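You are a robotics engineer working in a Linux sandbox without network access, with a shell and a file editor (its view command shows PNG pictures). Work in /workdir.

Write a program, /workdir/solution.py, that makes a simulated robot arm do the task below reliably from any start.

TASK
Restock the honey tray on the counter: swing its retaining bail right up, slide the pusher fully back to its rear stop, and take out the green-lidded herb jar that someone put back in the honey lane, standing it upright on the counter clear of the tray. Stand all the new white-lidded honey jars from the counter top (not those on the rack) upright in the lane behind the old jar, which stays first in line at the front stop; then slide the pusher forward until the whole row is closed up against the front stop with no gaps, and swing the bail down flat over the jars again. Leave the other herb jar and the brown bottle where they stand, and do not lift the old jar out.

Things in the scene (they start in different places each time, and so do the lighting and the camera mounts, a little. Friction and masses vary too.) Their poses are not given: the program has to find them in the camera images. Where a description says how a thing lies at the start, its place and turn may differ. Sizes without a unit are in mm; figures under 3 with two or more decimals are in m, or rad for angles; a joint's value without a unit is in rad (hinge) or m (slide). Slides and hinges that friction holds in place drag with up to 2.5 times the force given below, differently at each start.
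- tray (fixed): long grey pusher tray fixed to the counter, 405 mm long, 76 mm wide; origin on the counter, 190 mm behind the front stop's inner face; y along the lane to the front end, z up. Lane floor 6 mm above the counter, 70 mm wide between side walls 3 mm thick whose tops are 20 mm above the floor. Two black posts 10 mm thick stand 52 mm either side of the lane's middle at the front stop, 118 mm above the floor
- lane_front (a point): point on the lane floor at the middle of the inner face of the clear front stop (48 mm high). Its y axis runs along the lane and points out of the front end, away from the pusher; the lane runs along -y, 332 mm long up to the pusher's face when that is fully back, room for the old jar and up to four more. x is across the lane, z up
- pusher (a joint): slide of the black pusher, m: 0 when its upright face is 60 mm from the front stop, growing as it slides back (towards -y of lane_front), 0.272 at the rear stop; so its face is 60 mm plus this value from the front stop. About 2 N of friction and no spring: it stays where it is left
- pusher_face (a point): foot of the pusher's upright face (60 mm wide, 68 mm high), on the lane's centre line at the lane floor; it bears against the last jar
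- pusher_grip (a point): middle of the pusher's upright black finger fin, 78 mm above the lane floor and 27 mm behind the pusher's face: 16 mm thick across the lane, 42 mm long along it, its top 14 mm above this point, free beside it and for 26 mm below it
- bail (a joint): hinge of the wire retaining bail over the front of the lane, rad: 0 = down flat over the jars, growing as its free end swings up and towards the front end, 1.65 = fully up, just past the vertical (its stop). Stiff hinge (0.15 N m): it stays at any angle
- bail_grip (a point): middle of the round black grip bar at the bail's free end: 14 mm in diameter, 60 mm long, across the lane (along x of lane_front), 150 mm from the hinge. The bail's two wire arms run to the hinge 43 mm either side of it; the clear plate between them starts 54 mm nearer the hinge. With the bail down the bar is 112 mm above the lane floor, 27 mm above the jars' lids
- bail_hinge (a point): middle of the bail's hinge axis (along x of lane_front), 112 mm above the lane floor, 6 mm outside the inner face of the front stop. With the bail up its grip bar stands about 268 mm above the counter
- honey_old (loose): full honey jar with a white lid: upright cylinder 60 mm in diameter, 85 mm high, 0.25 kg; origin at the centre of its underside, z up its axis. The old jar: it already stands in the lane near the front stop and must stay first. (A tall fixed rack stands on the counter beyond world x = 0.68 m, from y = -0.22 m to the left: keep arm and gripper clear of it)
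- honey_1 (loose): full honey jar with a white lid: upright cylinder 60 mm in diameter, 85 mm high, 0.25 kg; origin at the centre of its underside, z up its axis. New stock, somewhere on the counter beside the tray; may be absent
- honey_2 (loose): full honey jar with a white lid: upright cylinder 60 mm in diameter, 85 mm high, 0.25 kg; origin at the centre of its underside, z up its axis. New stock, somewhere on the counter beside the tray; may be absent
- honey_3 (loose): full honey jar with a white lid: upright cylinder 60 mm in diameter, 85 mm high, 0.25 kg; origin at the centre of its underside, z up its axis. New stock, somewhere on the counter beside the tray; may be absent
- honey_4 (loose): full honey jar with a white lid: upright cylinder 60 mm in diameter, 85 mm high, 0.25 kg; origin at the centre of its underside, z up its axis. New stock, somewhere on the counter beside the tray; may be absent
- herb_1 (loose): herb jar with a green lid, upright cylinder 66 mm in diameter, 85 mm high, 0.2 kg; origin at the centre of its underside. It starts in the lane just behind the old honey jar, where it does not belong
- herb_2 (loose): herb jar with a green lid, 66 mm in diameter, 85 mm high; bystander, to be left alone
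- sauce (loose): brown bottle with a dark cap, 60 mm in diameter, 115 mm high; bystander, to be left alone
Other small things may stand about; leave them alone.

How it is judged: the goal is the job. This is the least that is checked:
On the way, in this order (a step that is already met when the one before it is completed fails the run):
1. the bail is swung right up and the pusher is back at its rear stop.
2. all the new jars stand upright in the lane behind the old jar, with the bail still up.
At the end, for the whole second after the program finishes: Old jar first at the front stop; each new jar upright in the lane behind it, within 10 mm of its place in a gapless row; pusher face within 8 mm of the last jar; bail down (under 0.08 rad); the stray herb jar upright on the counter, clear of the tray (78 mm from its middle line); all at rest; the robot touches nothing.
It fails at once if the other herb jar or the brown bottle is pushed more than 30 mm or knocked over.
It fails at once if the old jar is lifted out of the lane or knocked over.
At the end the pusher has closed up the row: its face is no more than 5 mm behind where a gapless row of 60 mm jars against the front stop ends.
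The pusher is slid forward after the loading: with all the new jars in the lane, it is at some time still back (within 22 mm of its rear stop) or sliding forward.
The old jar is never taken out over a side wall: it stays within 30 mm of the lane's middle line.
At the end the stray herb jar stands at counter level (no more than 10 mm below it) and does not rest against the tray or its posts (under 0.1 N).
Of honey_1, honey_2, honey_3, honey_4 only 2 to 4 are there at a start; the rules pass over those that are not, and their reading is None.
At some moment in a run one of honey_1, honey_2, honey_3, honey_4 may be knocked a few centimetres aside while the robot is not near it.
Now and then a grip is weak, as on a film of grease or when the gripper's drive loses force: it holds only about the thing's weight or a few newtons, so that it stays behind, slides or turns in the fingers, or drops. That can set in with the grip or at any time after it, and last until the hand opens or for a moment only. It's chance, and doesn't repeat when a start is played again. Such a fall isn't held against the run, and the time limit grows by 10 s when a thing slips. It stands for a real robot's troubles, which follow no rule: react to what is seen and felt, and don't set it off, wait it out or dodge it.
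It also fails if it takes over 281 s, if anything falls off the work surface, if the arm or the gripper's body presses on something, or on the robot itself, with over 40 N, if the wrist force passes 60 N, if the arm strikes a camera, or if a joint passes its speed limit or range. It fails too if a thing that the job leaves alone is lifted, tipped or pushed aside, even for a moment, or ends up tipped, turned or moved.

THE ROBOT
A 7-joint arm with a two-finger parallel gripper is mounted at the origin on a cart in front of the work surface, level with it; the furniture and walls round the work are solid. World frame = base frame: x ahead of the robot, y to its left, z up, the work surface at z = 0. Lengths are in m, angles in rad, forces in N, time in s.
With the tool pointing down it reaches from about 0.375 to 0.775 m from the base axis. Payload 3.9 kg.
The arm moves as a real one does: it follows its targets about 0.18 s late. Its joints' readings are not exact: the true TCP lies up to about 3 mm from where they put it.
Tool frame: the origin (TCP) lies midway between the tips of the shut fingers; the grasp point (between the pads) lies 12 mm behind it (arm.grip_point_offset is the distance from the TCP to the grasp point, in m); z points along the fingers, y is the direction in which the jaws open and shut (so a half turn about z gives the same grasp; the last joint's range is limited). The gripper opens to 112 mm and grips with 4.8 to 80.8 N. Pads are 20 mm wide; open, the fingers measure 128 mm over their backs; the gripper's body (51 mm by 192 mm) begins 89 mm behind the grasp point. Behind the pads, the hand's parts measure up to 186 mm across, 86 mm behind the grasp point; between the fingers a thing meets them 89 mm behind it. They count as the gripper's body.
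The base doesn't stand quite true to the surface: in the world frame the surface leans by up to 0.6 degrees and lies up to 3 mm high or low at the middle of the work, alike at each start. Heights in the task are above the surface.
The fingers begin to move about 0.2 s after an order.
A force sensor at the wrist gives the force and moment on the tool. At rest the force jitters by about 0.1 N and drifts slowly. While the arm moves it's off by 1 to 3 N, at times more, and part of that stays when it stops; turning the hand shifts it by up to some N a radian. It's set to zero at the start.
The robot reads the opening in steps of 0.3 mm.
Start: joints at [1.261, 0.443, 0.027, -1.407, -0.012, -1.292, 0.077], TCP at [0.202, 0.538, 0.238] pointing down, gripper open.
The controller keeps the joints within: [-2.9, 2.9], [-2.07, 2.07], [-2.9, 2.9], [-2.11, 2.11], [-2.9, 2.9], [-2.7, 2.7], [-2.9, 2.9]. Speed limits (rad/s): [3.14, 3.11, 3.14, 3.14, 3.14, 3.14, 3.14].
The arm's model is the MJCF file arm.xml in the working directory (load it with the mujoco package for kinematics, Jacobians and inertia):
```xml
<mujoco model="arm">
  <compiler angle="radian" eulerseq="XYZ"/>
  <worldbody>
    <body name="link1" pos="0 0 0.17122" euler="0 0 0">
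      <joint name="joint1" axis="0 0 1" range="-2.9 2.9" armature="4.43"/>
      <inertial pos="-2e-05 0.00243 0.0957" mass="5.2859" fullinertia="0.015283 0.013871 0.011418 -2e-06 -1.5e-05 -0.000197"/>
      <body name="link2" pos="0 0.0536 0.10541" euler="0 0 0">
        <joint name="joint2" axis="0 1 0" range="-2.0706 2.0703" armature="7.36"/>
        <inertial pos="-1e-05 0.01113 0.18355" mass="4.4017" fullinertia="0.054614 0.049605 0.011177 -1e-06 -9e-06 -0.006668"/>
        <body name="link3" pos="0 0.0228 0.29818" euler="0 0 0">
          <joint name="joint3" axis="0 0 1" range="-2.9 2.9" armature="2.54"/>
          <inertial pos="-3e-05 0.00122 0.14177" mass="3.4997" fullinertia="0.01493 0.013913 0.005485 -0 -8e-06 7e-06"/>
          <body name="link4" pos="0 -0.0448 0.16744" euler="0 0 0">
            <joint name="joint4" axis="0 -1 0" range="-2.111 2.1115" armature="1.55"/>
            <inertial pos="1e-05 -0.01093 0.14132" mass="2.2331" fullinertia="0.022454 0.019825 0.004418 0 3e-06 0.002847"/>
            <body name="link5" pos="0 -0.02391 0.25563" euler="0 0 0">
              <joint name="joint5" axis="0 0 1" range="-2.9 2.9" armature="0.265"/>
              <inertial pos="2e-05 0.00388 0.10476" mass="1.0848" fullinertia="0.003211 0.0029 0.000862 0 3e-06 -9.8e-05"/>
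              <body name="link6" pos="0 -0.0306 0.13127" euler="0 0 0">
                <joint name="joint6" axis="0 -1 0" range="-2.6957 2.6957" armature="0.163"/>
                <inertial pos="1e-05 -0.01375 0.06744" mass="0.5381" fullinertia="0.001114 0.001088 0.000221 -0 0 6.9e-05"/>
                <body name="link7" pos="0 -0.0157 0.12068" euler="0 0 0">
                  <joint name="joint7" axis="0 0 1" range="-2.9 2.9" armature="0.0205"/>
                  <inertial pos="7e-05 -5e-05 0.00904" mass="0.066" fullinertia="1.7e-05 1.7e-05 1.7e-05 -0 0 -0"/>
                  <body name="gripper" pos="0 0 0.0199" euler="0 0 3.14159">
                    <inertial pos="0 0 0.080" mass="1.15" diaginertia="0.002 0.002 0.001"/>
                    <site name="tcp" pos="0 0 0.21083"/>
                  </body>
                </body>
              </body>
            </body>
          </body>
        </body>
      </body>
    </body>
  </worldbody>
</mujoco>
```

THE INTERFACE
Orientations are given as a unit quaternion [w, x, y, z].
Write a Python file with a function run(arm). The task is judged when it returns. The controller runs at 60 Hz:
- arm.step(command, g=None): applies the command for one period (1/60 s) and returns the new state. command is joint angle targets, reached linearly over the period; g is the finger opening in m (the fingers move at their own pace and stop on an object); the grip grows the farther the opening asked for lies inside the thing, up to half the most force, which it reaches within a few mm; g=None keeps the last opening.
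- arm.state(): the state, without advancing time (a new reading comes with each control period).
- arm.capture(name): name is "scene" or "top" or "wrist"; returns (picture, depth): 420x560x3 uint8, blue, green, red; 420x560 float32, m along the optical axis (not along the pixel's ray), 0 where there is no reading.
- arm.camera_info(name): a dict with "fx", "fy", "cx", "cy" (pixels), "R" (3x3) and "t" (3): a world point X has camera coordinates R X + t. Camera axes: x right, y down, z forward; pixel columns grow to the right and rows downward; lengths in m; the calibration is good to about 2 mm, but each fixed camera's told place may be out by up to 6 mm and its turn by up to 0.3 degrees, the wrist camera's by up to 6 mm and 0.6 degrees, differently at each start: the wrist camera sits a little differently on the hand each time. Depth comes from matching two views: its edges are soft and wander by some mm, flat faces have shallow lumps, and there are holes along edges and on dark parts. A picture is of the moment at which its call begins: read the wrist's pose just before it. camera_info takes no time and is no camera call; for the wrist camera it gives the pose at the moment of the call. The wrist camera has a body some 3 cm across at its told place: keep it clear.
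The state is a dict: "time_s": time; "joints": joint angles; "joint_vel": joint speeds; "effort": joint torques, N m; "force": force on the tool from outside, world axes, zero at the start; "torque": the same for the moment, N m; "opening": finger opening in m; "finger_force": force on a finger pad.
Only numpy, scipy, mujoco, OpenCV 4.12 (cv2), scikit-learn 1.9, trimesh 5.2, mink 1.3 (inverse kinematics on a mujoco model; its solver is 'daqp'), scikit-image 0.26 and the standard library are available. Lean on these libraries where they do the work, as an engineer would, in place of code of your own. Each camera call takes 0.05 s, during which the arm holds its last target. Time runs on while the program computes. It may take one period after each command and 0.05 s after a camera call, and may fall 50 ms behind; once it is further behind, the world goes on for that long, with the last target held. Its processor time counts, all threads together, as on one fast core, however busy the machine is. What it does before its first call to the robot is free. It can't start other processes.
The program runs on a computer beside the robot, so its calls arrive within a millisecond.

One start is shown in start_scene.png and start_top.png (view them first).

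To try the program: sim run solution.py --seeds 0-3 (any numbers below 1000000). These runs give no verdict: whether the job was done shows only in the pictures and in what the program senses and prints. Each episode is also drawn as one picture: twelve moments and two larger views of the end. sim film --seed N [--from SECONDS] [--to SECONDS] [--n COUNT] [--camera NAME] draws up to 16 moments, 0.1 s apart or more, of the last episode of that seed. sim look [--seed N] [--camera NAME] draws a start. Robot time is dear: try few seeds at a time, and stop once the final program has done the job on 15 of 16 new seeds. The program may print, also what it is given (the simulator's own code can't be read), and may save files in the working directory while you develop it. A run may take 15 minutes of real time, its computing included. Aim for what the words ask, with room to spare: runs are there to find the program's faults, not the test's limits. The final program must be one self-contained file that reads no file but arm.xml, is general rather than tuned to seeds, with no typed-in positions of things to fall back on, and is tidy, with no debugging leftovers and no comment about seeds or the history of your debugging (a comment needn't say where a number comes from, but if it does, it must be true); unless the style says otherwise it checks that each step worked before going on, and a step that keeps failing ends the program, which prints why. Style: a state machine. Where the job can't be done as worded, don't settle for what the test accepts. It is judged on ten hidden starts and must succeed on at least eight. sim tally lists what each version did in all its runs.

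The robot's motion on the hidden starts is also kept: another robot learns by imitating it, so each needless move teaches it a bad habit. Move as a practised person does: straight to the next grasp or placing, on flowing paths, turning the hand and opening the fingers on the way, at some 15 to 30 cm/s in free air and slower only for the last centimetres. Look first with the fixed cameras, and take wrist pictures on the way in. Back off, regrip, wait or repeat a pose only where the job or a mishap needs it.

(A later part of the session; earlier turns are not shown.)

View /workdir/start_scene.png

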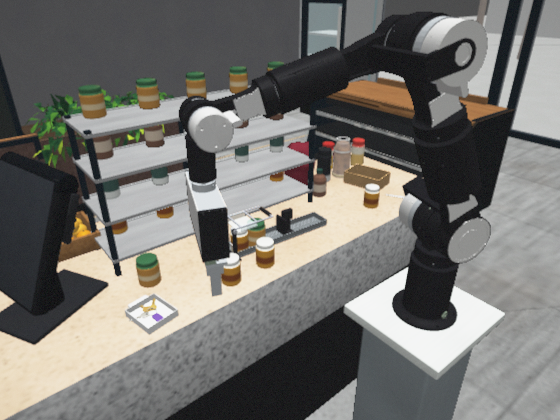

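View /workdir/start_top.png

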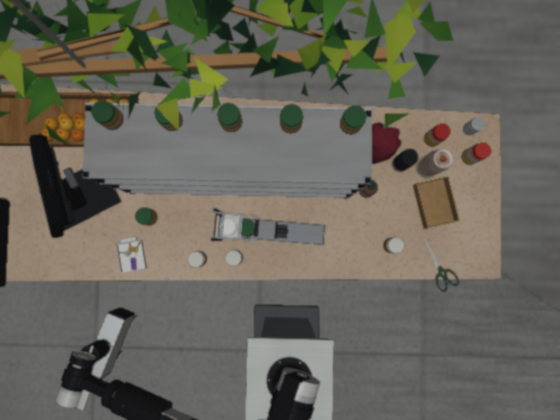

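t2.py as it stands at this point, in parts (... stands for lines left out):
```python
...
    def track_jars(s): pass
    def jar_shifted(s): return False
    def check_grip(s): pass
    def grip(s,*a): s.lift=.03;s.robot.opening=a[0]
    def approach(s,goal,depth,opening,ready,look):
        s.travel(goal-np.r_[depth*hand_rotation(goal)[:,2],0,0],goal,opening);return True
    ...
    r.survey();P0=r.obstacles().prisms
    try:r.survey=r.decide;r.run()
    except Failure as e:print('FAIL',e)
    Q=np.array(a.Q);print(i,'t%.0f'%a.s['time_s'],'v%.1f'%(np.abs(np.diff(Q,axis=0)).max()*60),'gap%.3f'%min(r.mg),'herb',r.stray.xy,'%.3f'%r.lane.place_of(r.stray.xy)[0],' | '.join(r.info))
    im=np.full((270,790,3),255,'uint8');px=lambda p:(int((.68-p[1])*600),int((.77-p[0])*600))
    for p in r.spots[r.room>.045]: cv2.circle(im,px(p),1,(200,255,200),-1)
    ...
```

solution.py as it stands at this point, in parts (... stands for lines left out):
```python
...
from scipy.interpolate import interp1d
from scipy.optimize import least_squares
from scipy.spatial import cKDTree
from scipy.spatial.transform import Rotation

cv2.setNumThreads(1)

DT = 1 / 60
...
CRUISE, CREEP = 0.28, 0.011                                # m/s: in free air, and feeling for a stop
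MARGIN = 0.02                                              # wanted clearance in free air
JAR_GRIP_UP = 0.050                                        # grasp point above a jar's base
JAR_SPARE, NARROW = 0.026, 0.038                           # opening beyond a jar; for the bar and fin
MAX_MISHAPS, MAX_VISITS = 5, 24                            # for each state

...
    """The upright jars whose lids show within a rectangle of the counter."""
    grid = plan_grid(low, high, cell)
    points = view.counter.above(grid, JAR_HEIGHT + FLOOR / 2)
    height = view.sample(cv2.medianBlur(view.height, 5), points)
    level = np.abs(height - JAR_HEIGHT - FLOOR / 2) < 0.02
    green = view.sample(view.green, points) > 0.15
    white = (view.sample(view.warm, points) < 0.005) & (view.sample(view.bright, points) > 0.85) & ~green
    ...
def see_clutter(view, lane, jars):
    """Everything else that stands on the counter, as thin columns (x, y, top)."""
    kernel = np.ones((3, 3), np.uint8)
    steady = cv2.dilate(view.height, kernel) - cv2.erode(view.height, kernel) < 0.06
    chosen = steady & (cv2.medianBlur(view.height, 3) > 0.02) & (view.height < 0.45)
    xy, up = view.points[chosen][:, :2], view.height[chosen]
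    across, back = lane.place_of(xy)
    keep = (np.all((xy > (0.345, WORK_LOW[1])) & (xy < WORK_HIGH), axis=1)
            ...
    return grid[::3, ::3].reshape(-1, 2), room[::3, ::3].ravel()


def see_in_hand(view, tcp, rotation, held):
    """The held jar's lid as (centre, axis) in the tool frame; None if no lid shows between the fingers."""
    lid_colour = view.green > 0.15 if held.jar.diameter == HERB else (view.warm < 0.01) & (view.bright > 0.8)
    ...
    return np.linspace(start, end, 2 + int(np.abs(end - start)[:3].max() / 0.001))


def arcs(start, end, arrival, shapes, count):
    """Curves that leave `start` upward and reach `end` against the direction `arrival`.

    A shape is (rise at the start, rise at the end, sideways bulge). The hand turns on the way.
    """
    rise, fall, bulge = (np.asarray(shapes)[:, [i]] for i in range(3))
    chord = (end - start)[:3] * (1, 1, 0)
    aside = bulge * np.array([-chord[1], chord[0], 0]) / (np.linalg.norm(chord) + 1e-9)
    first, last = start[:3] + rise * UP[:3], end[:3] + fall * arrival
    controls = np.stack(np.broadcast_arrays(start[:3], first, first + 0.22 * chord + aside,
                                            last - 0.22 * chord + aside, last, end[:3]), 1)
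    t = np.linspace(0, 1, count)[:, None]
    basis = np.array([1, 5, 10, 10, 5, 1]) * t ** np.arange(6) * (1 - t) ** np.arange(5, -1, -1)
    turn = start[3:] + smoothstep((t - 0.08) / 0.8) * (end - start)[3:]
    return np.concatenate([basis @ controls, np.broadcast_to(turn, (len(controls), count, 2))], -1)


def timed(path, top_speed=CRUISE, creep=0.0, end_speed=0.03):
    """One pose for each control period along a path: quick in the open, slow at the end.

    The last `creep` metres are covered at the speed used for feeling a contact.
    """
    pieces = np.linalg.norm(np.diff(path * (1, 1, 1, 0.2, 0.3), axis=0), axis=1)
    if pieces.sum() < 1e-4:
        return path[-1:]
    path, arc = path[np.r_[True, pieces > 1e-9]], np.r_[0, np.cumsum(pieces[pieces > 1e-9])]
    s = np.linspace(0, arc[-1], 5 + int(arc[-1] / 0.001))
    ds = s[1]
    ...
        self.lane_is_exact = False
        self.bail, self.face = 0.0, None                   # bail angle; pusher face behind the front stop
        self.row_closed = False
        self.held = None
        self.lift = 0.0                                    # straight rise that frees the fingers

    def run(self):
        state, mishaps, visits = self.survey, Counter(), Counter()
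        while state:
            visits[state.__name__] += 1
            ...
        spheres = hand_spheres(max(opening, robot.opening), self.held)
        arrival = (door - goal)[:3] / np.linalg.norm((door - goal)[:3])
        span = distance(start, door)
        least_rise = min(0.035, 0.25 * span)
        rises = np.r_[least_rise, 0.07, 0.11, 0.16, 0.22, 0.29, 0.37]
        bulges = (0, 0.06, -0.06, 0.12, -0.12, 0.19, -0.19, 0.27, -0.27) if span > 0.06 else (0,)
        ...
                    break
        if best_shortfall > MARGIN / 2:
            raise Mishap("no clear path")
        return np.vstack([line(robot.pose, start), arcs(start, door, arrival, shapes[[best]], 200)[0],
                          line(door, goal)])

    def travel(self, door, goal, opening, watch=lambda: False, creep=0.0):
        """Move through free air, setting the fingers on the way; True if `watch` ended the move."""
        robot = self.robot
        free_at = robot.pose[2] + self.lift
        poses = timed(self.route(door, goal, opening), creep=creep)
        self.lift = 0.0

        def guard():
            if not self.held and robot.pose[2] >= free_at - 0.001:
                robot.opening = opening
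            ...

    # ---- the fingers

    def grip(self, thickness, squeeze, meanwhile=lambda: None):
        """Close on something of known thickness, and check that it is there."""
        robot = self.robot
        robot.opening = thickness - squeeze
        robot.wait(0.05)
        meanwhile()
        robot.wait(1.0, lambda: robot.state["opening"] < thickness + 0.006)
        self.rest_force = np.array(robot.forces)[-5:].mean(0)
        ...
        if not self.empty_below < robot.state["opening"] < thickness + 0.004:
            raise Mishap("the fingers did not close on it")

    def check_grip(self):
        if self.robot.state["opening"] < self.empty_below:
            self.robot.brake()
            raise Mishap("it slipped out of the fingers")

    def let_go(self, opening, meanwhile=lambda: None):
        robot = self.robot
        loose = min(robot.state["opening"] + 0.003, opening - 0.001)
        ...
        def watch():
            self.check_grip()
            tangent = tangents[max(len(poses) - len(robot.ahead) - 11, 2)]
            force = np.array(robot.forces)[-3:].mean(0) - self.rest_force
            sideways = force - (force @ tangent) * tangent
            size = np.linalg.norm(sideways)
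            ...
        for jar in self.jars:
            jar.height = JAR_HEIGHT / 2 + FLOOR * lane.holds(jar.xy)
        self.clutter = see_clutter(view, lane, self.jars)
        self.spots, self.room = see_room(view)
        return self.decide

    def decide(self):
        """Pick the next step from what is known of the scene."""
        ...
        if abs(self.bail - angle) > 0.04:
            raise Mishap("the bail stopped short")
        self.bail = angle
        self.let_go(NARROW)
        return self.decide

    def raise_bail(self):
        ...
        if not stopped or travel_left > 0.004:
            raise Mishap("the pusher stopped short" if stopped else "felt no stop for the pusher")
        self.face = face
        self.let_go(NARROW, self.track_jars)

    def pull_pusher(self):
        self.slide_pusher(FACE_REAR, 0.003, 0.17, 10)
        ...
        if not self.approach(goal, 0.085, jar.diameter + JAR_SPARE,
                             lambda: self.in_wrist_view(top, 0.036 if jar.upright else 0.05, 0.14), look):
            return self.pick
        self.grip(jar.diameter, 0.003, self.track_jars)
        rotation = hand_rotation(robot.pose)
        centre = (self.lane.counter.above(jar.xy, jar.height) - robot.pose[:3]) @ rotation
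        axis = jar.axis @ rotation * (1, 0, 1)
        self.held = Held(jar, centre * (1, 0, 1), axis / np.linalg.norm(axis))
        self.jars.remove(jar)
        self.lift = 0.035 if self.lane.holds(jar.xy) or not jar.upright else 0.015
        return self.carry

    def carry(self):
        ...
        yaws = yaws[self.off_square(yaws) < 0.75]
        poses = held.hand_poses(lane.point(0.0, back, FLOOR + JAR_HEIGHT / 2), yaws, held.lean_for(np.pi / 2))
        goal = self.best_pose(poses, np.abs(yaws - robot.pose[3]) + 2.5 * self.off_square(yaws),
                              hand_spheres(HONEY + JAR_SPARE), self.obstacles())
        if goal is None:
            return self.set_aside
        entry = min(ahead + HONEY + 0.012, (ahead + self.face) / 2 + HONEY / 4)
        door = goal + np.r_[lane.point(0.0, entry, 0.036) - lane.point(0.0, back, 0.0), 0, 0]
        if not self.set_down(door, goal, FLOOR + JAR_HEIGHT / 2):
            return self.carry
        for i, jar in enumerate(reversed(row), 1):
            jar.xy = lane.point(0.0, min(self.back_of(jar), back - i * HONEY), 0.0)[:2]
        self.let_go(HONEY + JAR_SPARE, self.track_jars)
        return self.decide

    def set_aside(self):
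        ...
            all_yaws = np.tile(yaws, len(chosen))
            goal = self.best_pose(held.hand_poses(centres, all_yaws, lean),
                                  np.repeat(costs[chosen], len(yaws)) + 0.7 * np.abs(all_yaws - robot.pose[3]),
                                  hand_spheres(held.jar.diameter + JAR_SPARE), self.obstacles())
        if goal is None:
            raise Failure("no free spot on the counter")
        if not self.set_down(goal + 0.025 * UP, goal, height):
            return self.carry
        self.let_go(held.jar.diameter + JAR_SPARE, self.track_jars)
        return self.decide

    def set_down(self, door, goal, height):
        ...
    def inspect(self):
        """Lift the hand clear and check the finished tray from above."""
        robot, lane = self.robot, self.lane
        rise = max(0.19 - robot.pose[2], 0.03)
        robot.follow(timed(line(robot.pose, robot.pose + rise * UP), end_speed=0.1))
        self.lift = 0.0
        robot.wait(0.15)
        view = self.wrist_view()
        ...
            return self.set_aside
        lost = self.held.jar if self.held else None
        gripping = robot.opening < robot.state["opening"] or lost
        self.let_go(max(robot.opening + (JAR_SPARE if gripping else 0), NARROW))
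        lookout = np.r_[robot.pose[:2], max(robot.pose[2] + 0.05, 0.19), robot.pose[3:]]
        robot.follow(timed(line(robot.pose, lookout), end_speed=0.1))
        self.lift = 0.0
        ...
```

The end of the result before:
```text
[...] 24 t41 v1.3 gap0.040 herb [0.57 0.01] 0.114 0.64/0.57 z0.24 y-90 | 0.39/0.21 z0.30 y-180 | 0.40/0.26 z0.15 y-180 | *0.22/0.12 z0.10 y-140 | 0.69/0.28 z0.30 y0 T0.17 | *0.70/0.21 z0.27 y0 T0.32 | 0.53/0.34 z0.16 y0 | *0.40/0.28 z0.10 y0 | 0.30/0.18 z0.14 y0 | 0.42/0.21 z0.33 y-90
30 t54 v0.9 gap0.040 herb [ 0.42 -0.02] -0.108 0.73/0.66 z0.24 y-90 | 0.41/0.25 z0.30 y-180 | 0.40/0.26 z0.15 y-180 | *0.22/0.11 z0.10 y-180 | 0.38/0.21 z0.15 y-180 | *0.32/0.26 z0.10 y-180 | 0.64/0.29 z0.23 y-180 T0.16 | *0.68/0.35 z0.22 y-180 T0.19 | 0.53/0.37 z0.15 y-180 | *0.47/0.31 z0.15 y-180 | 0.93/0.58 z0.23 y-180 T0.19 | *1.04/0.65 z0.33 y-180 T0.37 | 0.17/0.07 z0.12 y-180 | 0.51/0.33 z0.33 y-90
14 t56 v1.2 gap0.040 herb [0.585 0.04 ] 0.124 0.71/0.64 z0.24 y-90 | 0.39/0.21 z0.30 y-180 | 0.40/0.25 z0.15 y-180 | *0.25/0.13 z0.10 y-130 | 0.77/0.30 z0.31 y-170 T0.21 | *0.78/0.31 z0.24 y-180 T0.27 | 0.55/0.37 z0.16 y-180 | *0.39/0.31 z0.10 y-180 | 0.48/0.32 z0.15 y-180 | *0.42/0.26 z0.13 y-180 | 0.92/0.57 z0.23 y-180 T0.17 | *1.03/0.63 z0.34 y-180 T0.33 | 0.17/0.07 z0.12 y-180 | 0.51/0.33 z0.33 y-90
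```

View /workdir/a.png

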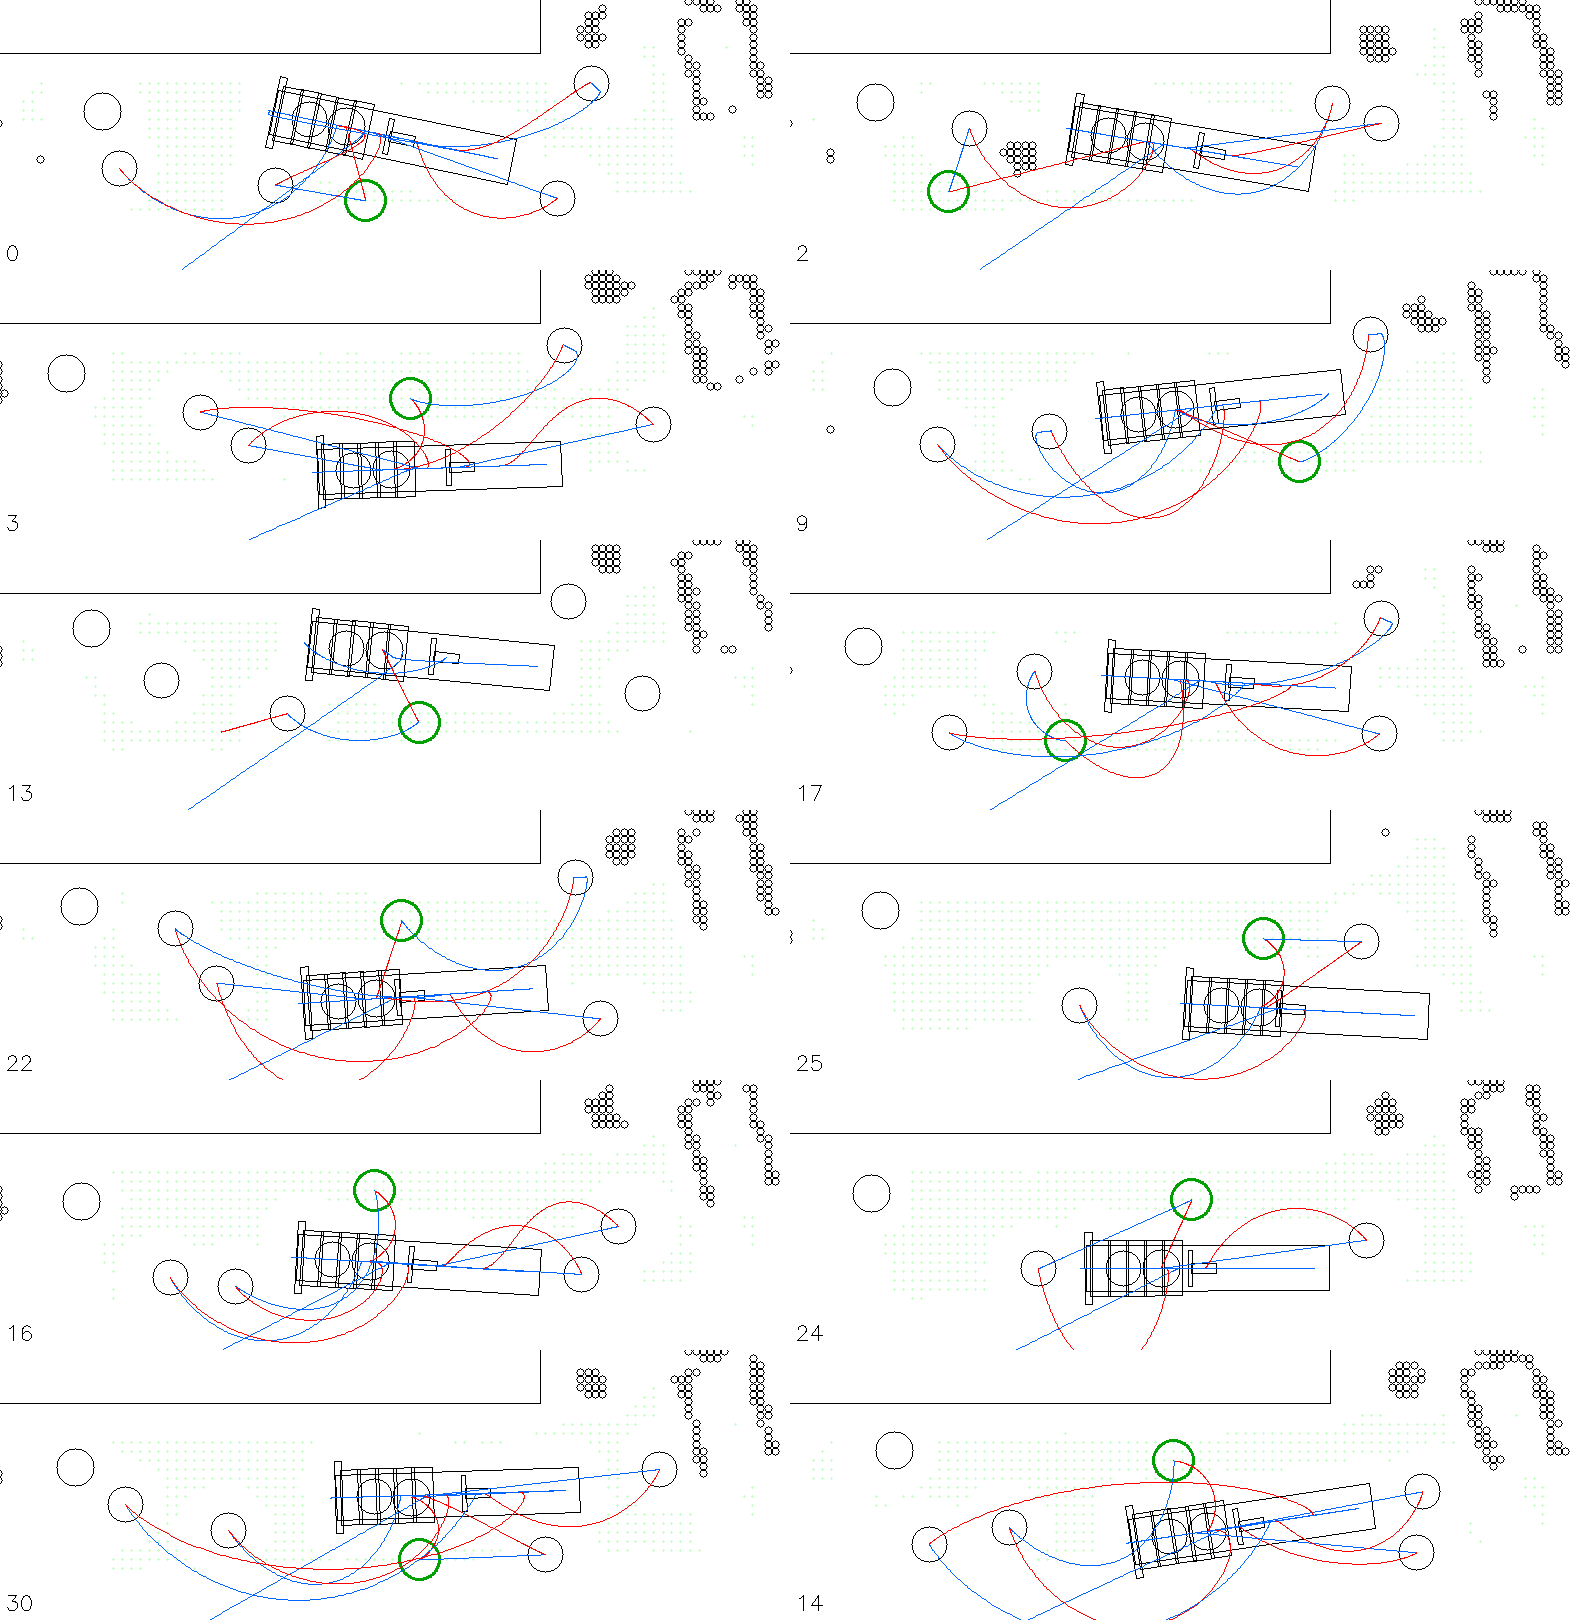

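```bash
cd /workdir; cat > t3.py <<'E'
from solution import *
import pickle
rows=[]
for i in (2,9,17,25,20,13,31,30):
    d=pickle.load(open(f'data/s{i}.pkl','rb'));(im,dp),z=d['top'];R=np.array(z['R']);v=View(im,dp,z,R.T,-R.T@z['t'])
    f=lambda a,lo,hi:cv2.applyColorMap(np.clip((a-lo)/(hi-lo)*255,0,255).astype('uint8'),cv2.COLORMAP_JET)[165:290,100:440]
    rows.append(cv2.resize(np.hstack([f(v.warm,-.1,.1),f(v.bright,.4,1.4),f(v.height,0,.14)]),None,fx=1.6,fy=1.6,interpolation=0))
cv2.imwrite('a.png',np.vstack(rows))
E
python3 t3.py
```

View /workdir/a.png

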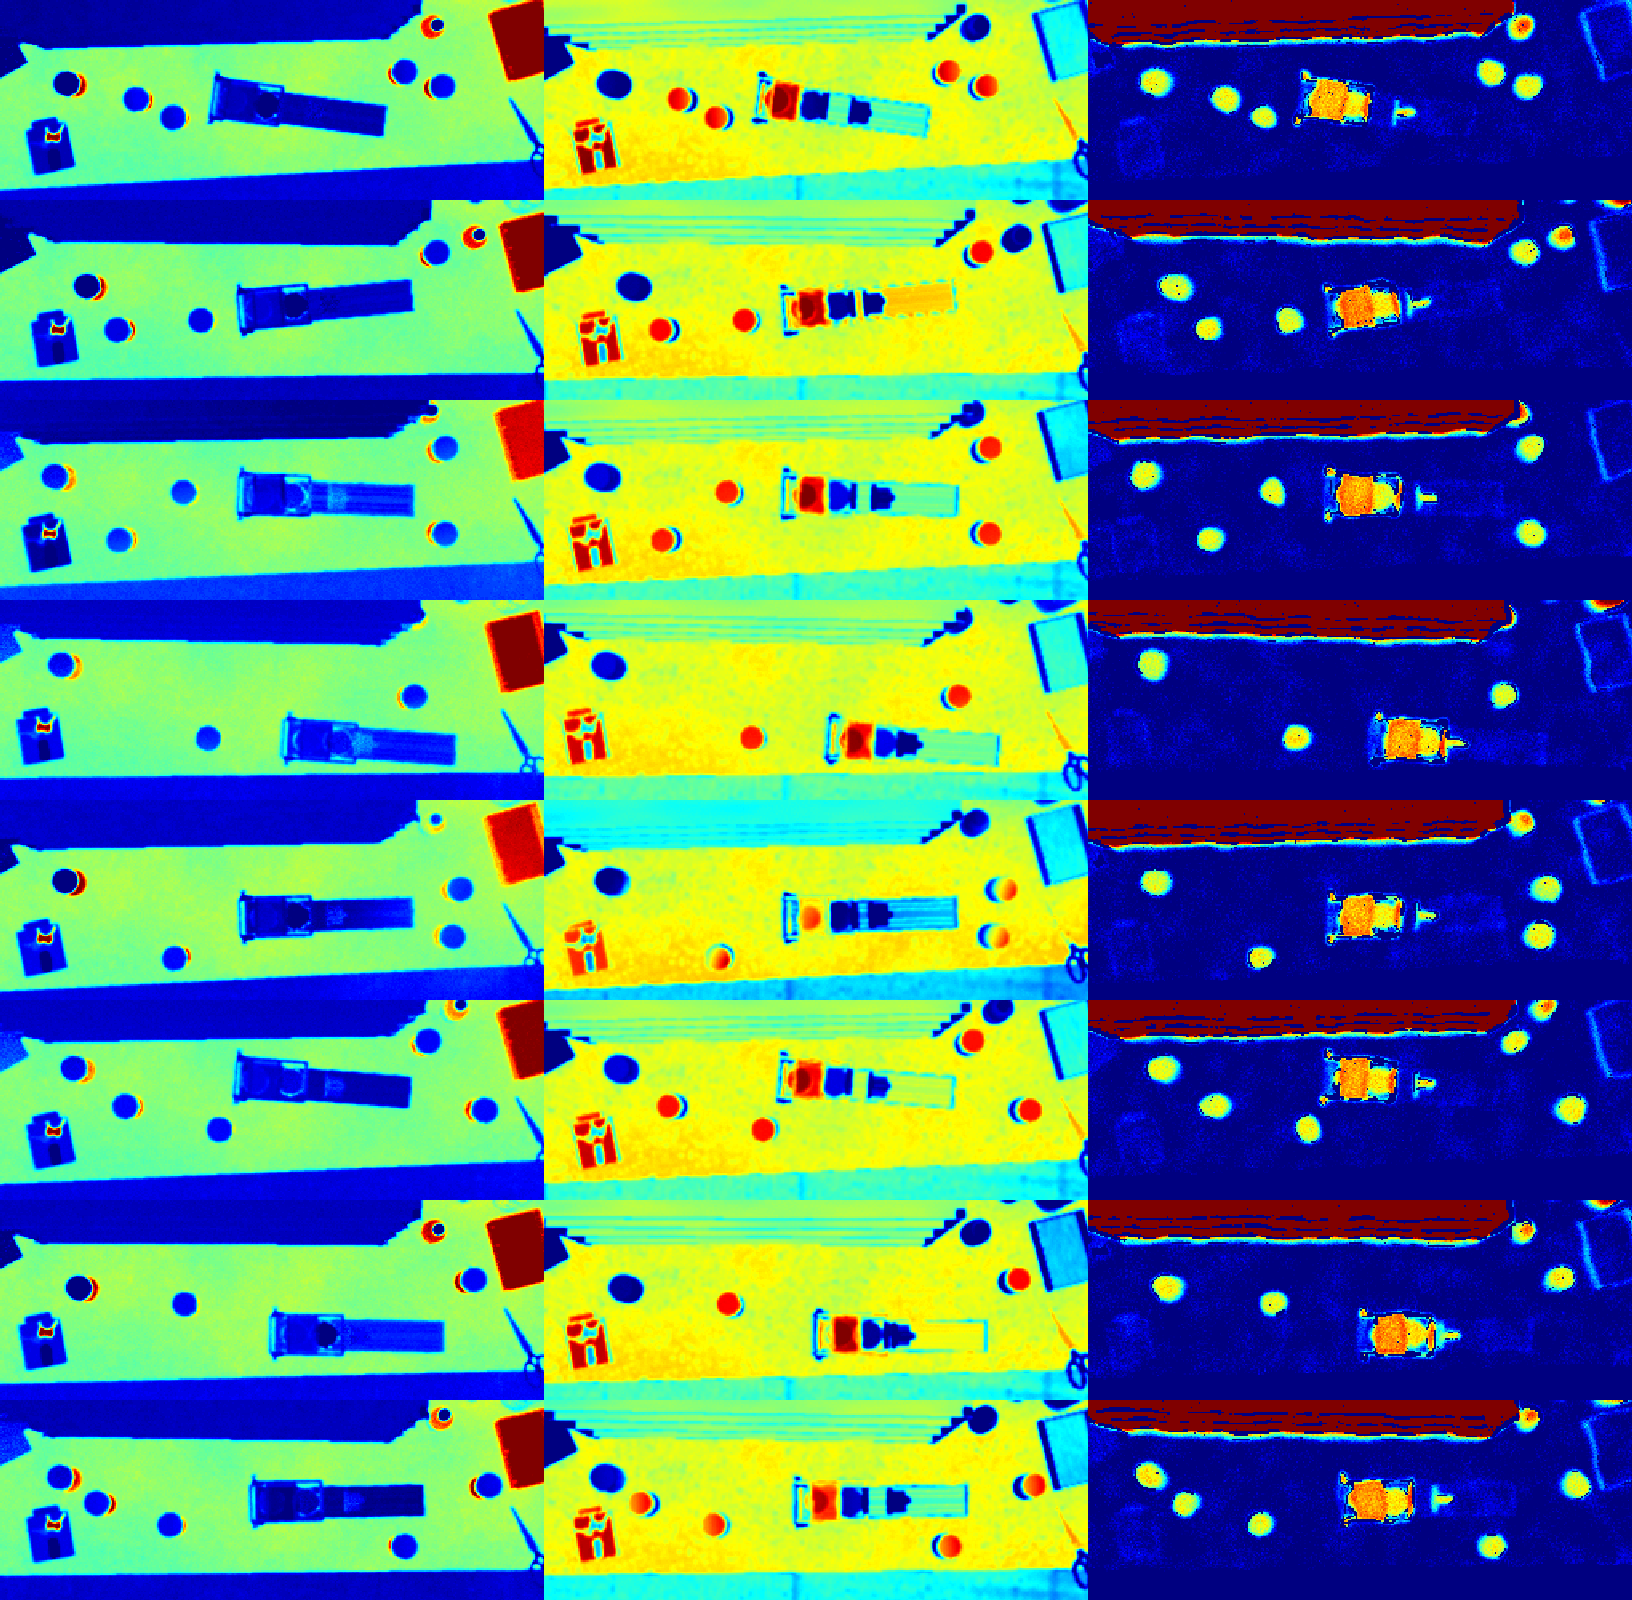

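```bash
cd /workdir; cat > ed.py <<'E'
class Ed:
    def __init__(s): s.t=open('solution.py').read()
    def r(s,a,b):
        assert s.t.count(a)==1,(s.t.count(a),a); s.t=s.t.replace(a,b)
    def between(s,a,b,new):
        assert s.t.count(a)==1,(s.t.count(a),a); i=s.t.index(a);j=s.t.index(b,i+1);s.t=s.t[:i]+new+s.t[j:]
    def save(s): open('solution.py','w').write(s.t)
E
python3 - <<'E'
from ed import Ed
e=Ed()
e.between("    height = view.sample(cv2.medianBlur(view.height, 5), points)\n    level","    jars = []",'''    smooth = cv2.medianBlur(view.height, 5)
    at_lid_level = (np.abs(smooth - JAR_HEIGHT - FLOOR / 2) < 0.018).astype(np.float32)
    level = view.sample(cv2.dilate(at_lid_level, np.ones((5, 5))), points) > 0.5
    height = view.sample(smooth, points)
    green = view.sample(view.green, points) > 0.15
    white = (view.sample(view.warm, points) < -0.012) & (view.sample(view.bright, points) > 0.7) & ~green
''')
e.r('''    steady = cv2.dilate(view.height, kernel) - cv2.erode(view.height, kernel) < 0.06
    chosen = steady & (cv2.medianBlur(view.height, 3) > 0.02) & (view.height < 0.45)
''','''    highest = cv2.dilate(view.height, kernel)
    smeared = (highest > 0.14) & (highest - cv2.erode(view.height, kernel) > 0.05)
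    chosen = ~smeared & (cv2.medianBlur(view.height, 3) > 0.02) & (view.height < 0.45)
''')
e.r('''def see_in_hand(''','''def see_counter_edge(view):
    """The counter's near edge as the coefficients of x = a y + b."""
    grid = plan_grid((0.31, -0.4), (0.5, 0.4), 0.005)
    solid = view.sample(cv2.medianBlur(view.height, 3), view.counter.above(grid, 0.0)) > -0.03
    edge = grid[np.argmax(solid, 0), np.arange(grid.shape[1])]
    return np.array(theilslopes(edge[:, 0], edge[:, 1])[:2])


def see_in_hand(''')
e.r("from scipy.spatial.transform import Rotation\n","from scipy.spatial.transform import Rotation\nfrom scipy.stats import theilslopes\n")
e.r("        self.spots, self.room = see_room(view)\n","        self.spots, self.room = see_room(view)\n        self.counter_edge = see_counter_edge(view)\n")
e.between("def arcs(","def timed(",'''def arcs(start, end, arrival, shapes, count):
    """Curves that leave `start` upward and reach `end` against the direction `arrival`.

    A shape is (rise at the start, fall at the end, sideways bulge); both corners are rounded
    off over the whole rise and fall. The hand turns on the way across.
    """
    rise, fall, bulge = (np.asarray(shapes)[:, [i]] for i in range(3))
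    chord = (end[:3] + fall * arrival) - (start[:3] + rise * UP[:3])
    length = np.linalg.norm(chord, axis=1, keepdims=True) + 1e-6
    progress = np.linspace(0, 1, count) * (rise + length + fall)

    def beyond(corner, leg):
        blend = np.minimum(leg, length / 2) + 1e-6
        past = progress - corner
        return np.where(past > blend, past, np.maximum(past + blend, 0) ** 2 / (4 * blend))

    first, second = beyond(rise, rise), beyond(rise + length, fall)
    across = ((first - second) / length)[..., None]
    aside = np.array([start[1] - end[1], end[0] - start[0], 0]) / (distance(start, end) + 1e-9)
    points = (start[:3] + (progress - first)[..., None] * UP[:3] + across * chord[:, None]
              - second[..., None] * arrival + 4 * across * (1 - across) * bulge[..., None] * aside)
    turning = smoothstep((across[..., 0] + progress / progress[:, -1:]) / 2)[..., None]
    return np.concatenate([points, start[3:] + turning * (end - start)[3:]], -1)


''')
e.between("        least_rise = min(","        return np.vstack([line(robot.pose, start)",'''        rises = np.array([min(0.03, 0.2 * span), 0.06, 0.09, 0.13, 0.18, 0.23, 0.29])
        bulges = (0, 0.04, -0.04, 0.08, -0.08, 0.13, -0.13, 0.19, -0.19) if span > 0.06 else (0,)
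        shapes = np.array(list(itertools.product(rises if self.lift else np.r_[0, rises], rises, bulges)))
        curves = arcs(start, door, arrival, shapes, 41)
        costs = np.linalg.norm(np.diff(curves[..., :3], axis=1), axis=-1).sum(1)
        if self.held:                                      # a carried jar is best kept over the counter
            costs += 3 * np.maximum(np.polyval(self.counter_edge, curves[..., 1]) + 0.01 - curves[..., 0], 0).max(1)
        reachable = within_reach(curves[:, 4:-4:4].reshape(-1, 5)).reshape(len(curves), -1).all(1)
        order = [i for i in np.argsort(costs) if reachable[i]]
        end_gaps = obstacles.hand_gaps(np.array([start, door]), spheres)

        def shortfall(poses):
            """By how much each pose misses the margin, which narrows to the room there is at either end."""
            wanted = MARGIN
            for end, gaps in zip((start, door), end_gaps):
                away = np.linalg.norm(poses[:, :2] - end[:2], axis=1, keepdims=True)
                wanted = np.minimum(wanted, gaps - 0.002 + 0.1 * away)
            return (wanted - obstacles.hand_gaps(poses, spheres)).max(1)

        def search(allowed):
            tight_spots = [20]
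            for i in order:
                if shortfall(curves[i, tight_spots[-3:]]).max() > allowed:
                    continue
                missed = shortfall(curves[i])
                if missed.max() > allowed:
                    tight_spots.append(missed.argmax())
                elif robot.arm_gap(curves[i, ::4], obstacles) > 0:
                    return i
            return None

        best = next((i for i in map(search, (0, 0.004, 0.01)) if i is not None), None)
        if best is None:
            raise Mishap("no clear path")
''')
# planning overlaps the fingers' motion
e.r('''        self.lift = 0.0

        def guard():''','''        self.lift = 0.0
        self.await_fingers()

        def guard():''')
e.between("    def grip(self","    def check_grip",'''    def grip(self, thickness, squeeze):
        """Start closing on something of known thickness; `await_fingers` checks that it is there."""
        robot = self.robot

        def closed():
            robot.wait(1.0, lambda: robot.state["opening"] < thickness + 0.006)
            robot.wait(0.3, lambda: robot.state["finger_force"] > 8)
            if not self.empty_below < robot.state["opening"] < thickness + 0.004:
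                raise Mishap("the fingers did not close on it")

        robot.opening, self.empty_below = thickness - squeeze, thickness - squeeze + 0.0007
        self.lift, self.fingers_done = 0.03, closed
        robot.step(robot.pose)

    def let_go(self, opening, lift):
        """Start opening the fingers."""
        robot = self.robot
        loose = min(robot.state["opening"] + 0.003, opening - 0.001)
        robot.opening, self.held, self.lift = opening, None, lift
        self.fingers_done = lambda: robot.wait(0.6, lambda: robot.state["opening"] > loose)
        robot.step(robot.pose)

    def await_fingers(self):
        """Let the fingers finish. Called just before moving on, so that planning overlaps their motion."""
        finish, self.fingers_done = self.fingers_done, None
        if finish:
            finish()

''')
e.between("    def let_go(self, opening, meanwhile","    def drag(","")
e.r("        self.held = None\n        self.lift","        self.held = self.fingers_done = None\n        self.lift")
e.r('''        robot = self.robot
        tangents =''','''        robot = self.robot
        robot.wait(0.2)
        rest_force = np.array(robot.forces)[-4:].mean(0)
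        self.await_fingers()
        tangents =''')
e.r("- self.rest_force","- rest_force")
e.r("self.let_go(NARROW)\n","self.let_go(NARROW, 0.025)\n")
e.r("        self.let_go(NARROW, self.track_jars)\n","        self.let_go(NARROW, 0.03)\n        self.track_jars()\n")
e.r("        self.grip(jar.diameter, 0.003, self.track_jars)\n","        self.grip(jar.diameter, 0.003)\n")
e.r("        self.jars.remove(jar)\n","        self.jars.remove(jar)\n        self.track_jars()\n")
e.r("        self.let_go(HONEY + JAR_SPARE, self.track_jars)\n","        self.let_go(HONEY + RELEASE_SPARE, 0.04)\n        self.track_jars()\n")
e.r("        self.let_go(held.jar.diameter + JAR_SPARE, self.track_jars)\n","        self.let_go(held.jar.diameter + RELEASE_SPARE, 0.04)\n        self.track_jars()\n")
e.r("hand_spheres(held.jar.diameter + JAR_SPARE)","hand_spheres(held.jar.diameter + RELEASE_SPARE)")
e.r("JAR_SPARE, NARROW = 0.026, 0.038                           # opening beyond a jar; for the bar and fin","JAR_SPARE, RELEASE_SPARE = 0.026, 0.016                    # opening beyond a jar's, to take and leave it\nNARROW = 0.038                                             # opening for the bar and the fin")
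e.r("< 0.75]","< 0.9]")
e.r('''                              hand_spheres(HONEY + JAR_SPARE), self.obstacles())
        if goal is None:
            return self.set_aside
''','''                              hand_spheres(HONEY + RELEASE_SPARE), self.obstacles(row[-1]))
        if goal is None:
            if abs(poses[0, 4]) < 0.05:
                raise Failure("no room for the hand over the lane")
            return self.set_aside
''')
e.r('''        rise = max(0.19 - robot.pose[2], 0.03)
''','''        rise = max(0.19 - robot.pose[2], 0.03)
        self.await_fingers()
''')
e.r("        self.let_go(max(robot.opening + (JAR_SPARE if gripping else 0), NARROW))\n","        self.let_go(max(robot.opening + (JAR_SPARE if gripping else 0), NARROW), 0.0)\n        self.await_fingers()\n")
e.save()
E
sed -i 's/    def grip(s,\*a)/    def await_fingers(s): pass\n    def grip(s,*a)/' t2.py
sed -i "s/print(i,'t%.0f'/print(i,'n',r.new_count,'t%.0f'/" t2.py
timeout 250 python3 -u t2.py "[0,2,3,9,13,17,22,25,16,24,30,14]" 2>&1| cut -c1-700
```

View /workdir/a.png

```text
0 n 4 t51 v1.1 gap0.025 herb [0.435 0.07 ] -0.113 0.66/0.58 z0.24 y-90 lean0.10 | 0.41/0.23 z0.32 y-180 | 0.41/0.26 z0.16 y-180 | *0.22/0.13 z0.10 y-180 | 0.33/0.16 z0.15 y-200 | *0.35/0.15 z0.15 y-180 | 0.68/0.37 z0.19 y-180 | *0.66/0.43 z0.15 y-180 | 0.49/0.33 z0.15 y-180 | *0.40/0.26 z0.11 y-180 | 0.51/0.32 z0.15 y-210 lean-0.25 | *0.47/0.27 z0.20 y-180 lean-0.25 T0.11 | 0.18/0.08 z0.12 y-180 | 0.52/0.33 z0.33 y-90 lean0.10
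2 n 4 t52 v1.5 gap0.036 herb [0.45 0.4 ] -0.133 0.66/0.58 z0.24 y-90 | 0.42/0.25 z0.30 y-180 | 0.41/0.26 z0.16 y-180 | *0.62/0.32 z0.23 y-180 | 0.27/0.11 z0.14 y-180 | *0.68/0.28 z0.23 y-180 | 0.59/0.19 z0.21 y-180 lean0.25 | *0.61/0.26 z0.21 y-180 lean0.25 | 0.54/0.28 z0.19 y-200 | *0.46/0.22 z0.18 y-180 | 0.46/0.29 z0.15 y-180 | *0.45/0.24 z0.21 y-180 T0.10 | 0.18/0.07 z0.12 y-180 | 0.52/0.33 z0.34 y-90
3 n 4 t54 v1.3 gap0.040 herb [ 0.555 -0.005] 0.117 0.67/0.59 z0.24 y-90 | 0.42/0.25 z0.30 y-180 | 0.41/0.26 z0.16 y-180 | *0.22/0.12 z0.10 y-180 | 0.50/0.27 z0.15 y-210 lean-0.25 | *0.49/0.37 z0.13 y-180 lean-0.25 | 0.68/0.23 z0.31 y-160 | *0.73/0.29 z0.29 y-180 | 0.77/0.38 z0.31 y-180 | *0.81/0.44 z0.29 y-180 | 0.50/0.33 z0.15 y-180 | *0.47/0.27 z0.20 y-180 T0.10 | 0.18/0.07 z0.12 y-180 | 0.52/0.33 z0.34 y-90
9 n 3 t49 v2.4 gap0.019 herb [ 0.45 -0.17] -0.108 0.71/0.63 z0.24 y-90 | 0.41/0.22 z0.32 y-180 | 0.42/0.26 z0.16 y-180 | *0.33/0.22 z0.11 y-180 | 0.44/0.24 z0.15 y-180 lean-0.25 | *0.60/0.35 z0.17 y-180 lean-0.25 | 0.61/0.21 z0.21 y-180 lean0.25 | *0.70/0.28 z0.21 y-180 lean0.25 | 0.80/0.47 z0.23 y-180 | *0.84/0.54 z0.20 y-180 | 0.23/0.11 z0.13 y-180 | 0.47/0.27 z0.33 y-90
13 n 4 t54 v1.5 gap0.008 herb [ 0.465 -0.02 ] -0.113 0.72/0.65 z0.24 y-90 lean0.20 | 0.43/0.24 z0.32 y-180 | 0.41/0.26 z0.15 y-210 lean-0.25 | *0.23/0.13 z0.10 y-210 lean-0.25 | 0.47/0.22 z0.21 y-150 | *0.53/0.18 z0.23 y-130 | 0.54/0.34 z0.17 y-60 lean0.25 | *0.55/0.28 z0.18 y-30 lean0.25 | 0.56/0.40 z0.15 y-30 | *0.48/0.33 z0.17 y-30 | 0.74/0.48 z0.15 y-30 | *0.76/0.55 z0.16 y0 T0.12 | 0.18/0.07 z0.12 y0 | 0.53/0.33 z0.33 y-90 lean0.20
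17 n 4 t54 v1.1 gap0.040 herb [0.435 0.22 ] -0.112 0.72/0.64 z0.24 y-90 | 0.41/0.23 z0.30 y-180 | 0.41/0.26 z0.16 y-180 | *0.61/0.22 z0.26 y-180 | 0.29/0.13 z0.14 y-180 | *0.65/0.23 z0.23 y-180 | 0.53/0.36 z0.15 y-180 | *0.40/0.30 z0.11 y-180 | 0.50/0.31 z0.15 y-210 lean-0.25 | *0.45/0.25 z0.18 y-180 lean-0.25 | 0.77/0.50 z0.17 y-180 | *0.83/0.57 z0.20 y-180 T0.12 | 0.18/0.07 z0.12 y-180 | 0.52/0.33 z0.34 y-90
22 n 4 t55 v2.2 gap0.040 herb [0.585 0.01 ] 0.127 0.66/0.58 z0.24 y-90 | 0.38/0.19 z0.32 y-180 | 0.41/0.26 z0.16 y-180 | *0.24/0.14 z0.10 y-130 | 0.60/0.30 z0.15 y-180 lean-0.25 | *0.59/0.40 z0.18 y-180 lean-0.25 | 0.69/0.25 z0.31 y-180 | *0.75/0.32 z0.29 y-180 | 0.49/0.33 z0.15 y-180 | *0.41/0.26 z0.15 y-180 | 0.84/0.46 z0.31 y-180 | *0.98/0.52 z0.36 y-180 T0.17 | 0.18/0.07 z0.12 y-180 | 0.52/0.33 z0.34 y-90
25 n 2 t40 v0.9 gap0.040 herb [ 0.555 -0.11 ] 0.115 0.79/0.71 z0.24 y-90 | 0.38/0.19 z0.32 y-180 | 0.41/0.26 z0.16 y-180 | *0.24/0.12 z0.10 y-180 | 0.33/0.16 z0.15 y-180 | *0.29/0.20 z0.11 y-180 | 0.67/0.30 z0.23 y-180 | *0.89/0.37 z0.36 y-180 | 0.30/0.18 z0.14 y-180 | 0.43/0.21 z0.33 y-90
16 n 4 t53 v1.2 gap0.040 herb [0.585 0.04 ] 0.120 0.65/0.57 z0.24 y-90 | 0.41/0.22 z0.32 y-180 | 0.41/0.26 z0.16 y-180 | *0.24/0.12 z0.10 y-230 | 0.73/0.30 z0.30 y-200 | *0.75/0.22 z0.30 y-180 | 0.67/0.32 z0.22 y-180 | *0.76/0.39 z0.27 y-180 | 0.47/0.31 z0.15 y-180 | *0.41/0.24 z0.13 y-180 | 0.48/0.31 z0.15 y-180 | *0.46/0.25 z0.20 y-180 | 0.18/0.07 z0.12 y-180 | 0.52/0.33 z0.34 y-90
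24 n 2 t41 v1.0 gap0.040 herb [0.57 0.01] 0.114 0.65/0.57 z0.24 y-90 | 0.39/0.21 z0.32 y-180 | 0.41/0.26 z0.16 y-180 | *0.22/0.13 z0.10 y-220 | 0.73/0.28 z0.30 y-190 lean0.25 | *0.78/0.21 z0.28 y-180 lean0.25 | 0.51/0.34 z0.15 y-180 | *0.42/0.28 z0.11 y-180 | 0.30/0.18 z0.14 y-180 | 0.43/0.21 z0.33 y-90
30 n 4 t54 v1.0 gap0.040 herb [ 0.42 -0.02] -0.108 0.74/0.66 z0.24 y-90 | 0.42/0.24 z0.30 y-180 | 0.41/0.26 z0.16 y-180 | *0.23/0.11 z0.10 y-180 | 0.38/0.21 z0.15 y-180 | *0.33/0.26 z0.10 y-180 | 0.63/0.30 z0.20 y-180 | *0.70/0.36 z0.25 y-180 | 0.54/0.37 z0.15 y-180 | *0.47/0.31 z0.18 y-180 | 0.91/0.59 z0.17 y-180 | *0.94/0.65 z0.20 y-180 T0.13 | 0.18/0.07 z0.12 y-180 | 0.52/0.33 z0.34 y-90
14 n 4 t55 v1.1 gap0.040 herb [0.585 0.04 ] 0.124 0.72/0.64 z0.24 y-90 | 0.40/0.21 z0.32 y-180 | 0.41/0.25 z0.16 y-180 | *0.25/0.13 z0.10 y-130 | 0.72/0.30 z0.30 y-170 | *0.71/0.31 z0.24 y-180 | 0.54/0.37 z0.15 y-180 | *0.41/0.31 z0.11 y-180 | 0.49/0.32 z0.15 y-180 | *0.43/0.26 z0.15 y-180 | 0.93/0.57 z0.31 y-180 | *0.99/0.64 z0.28 y-180 | 0.18/0.07 z0.12 y-180 | 0.52/0.33 z0.34 y-90
```

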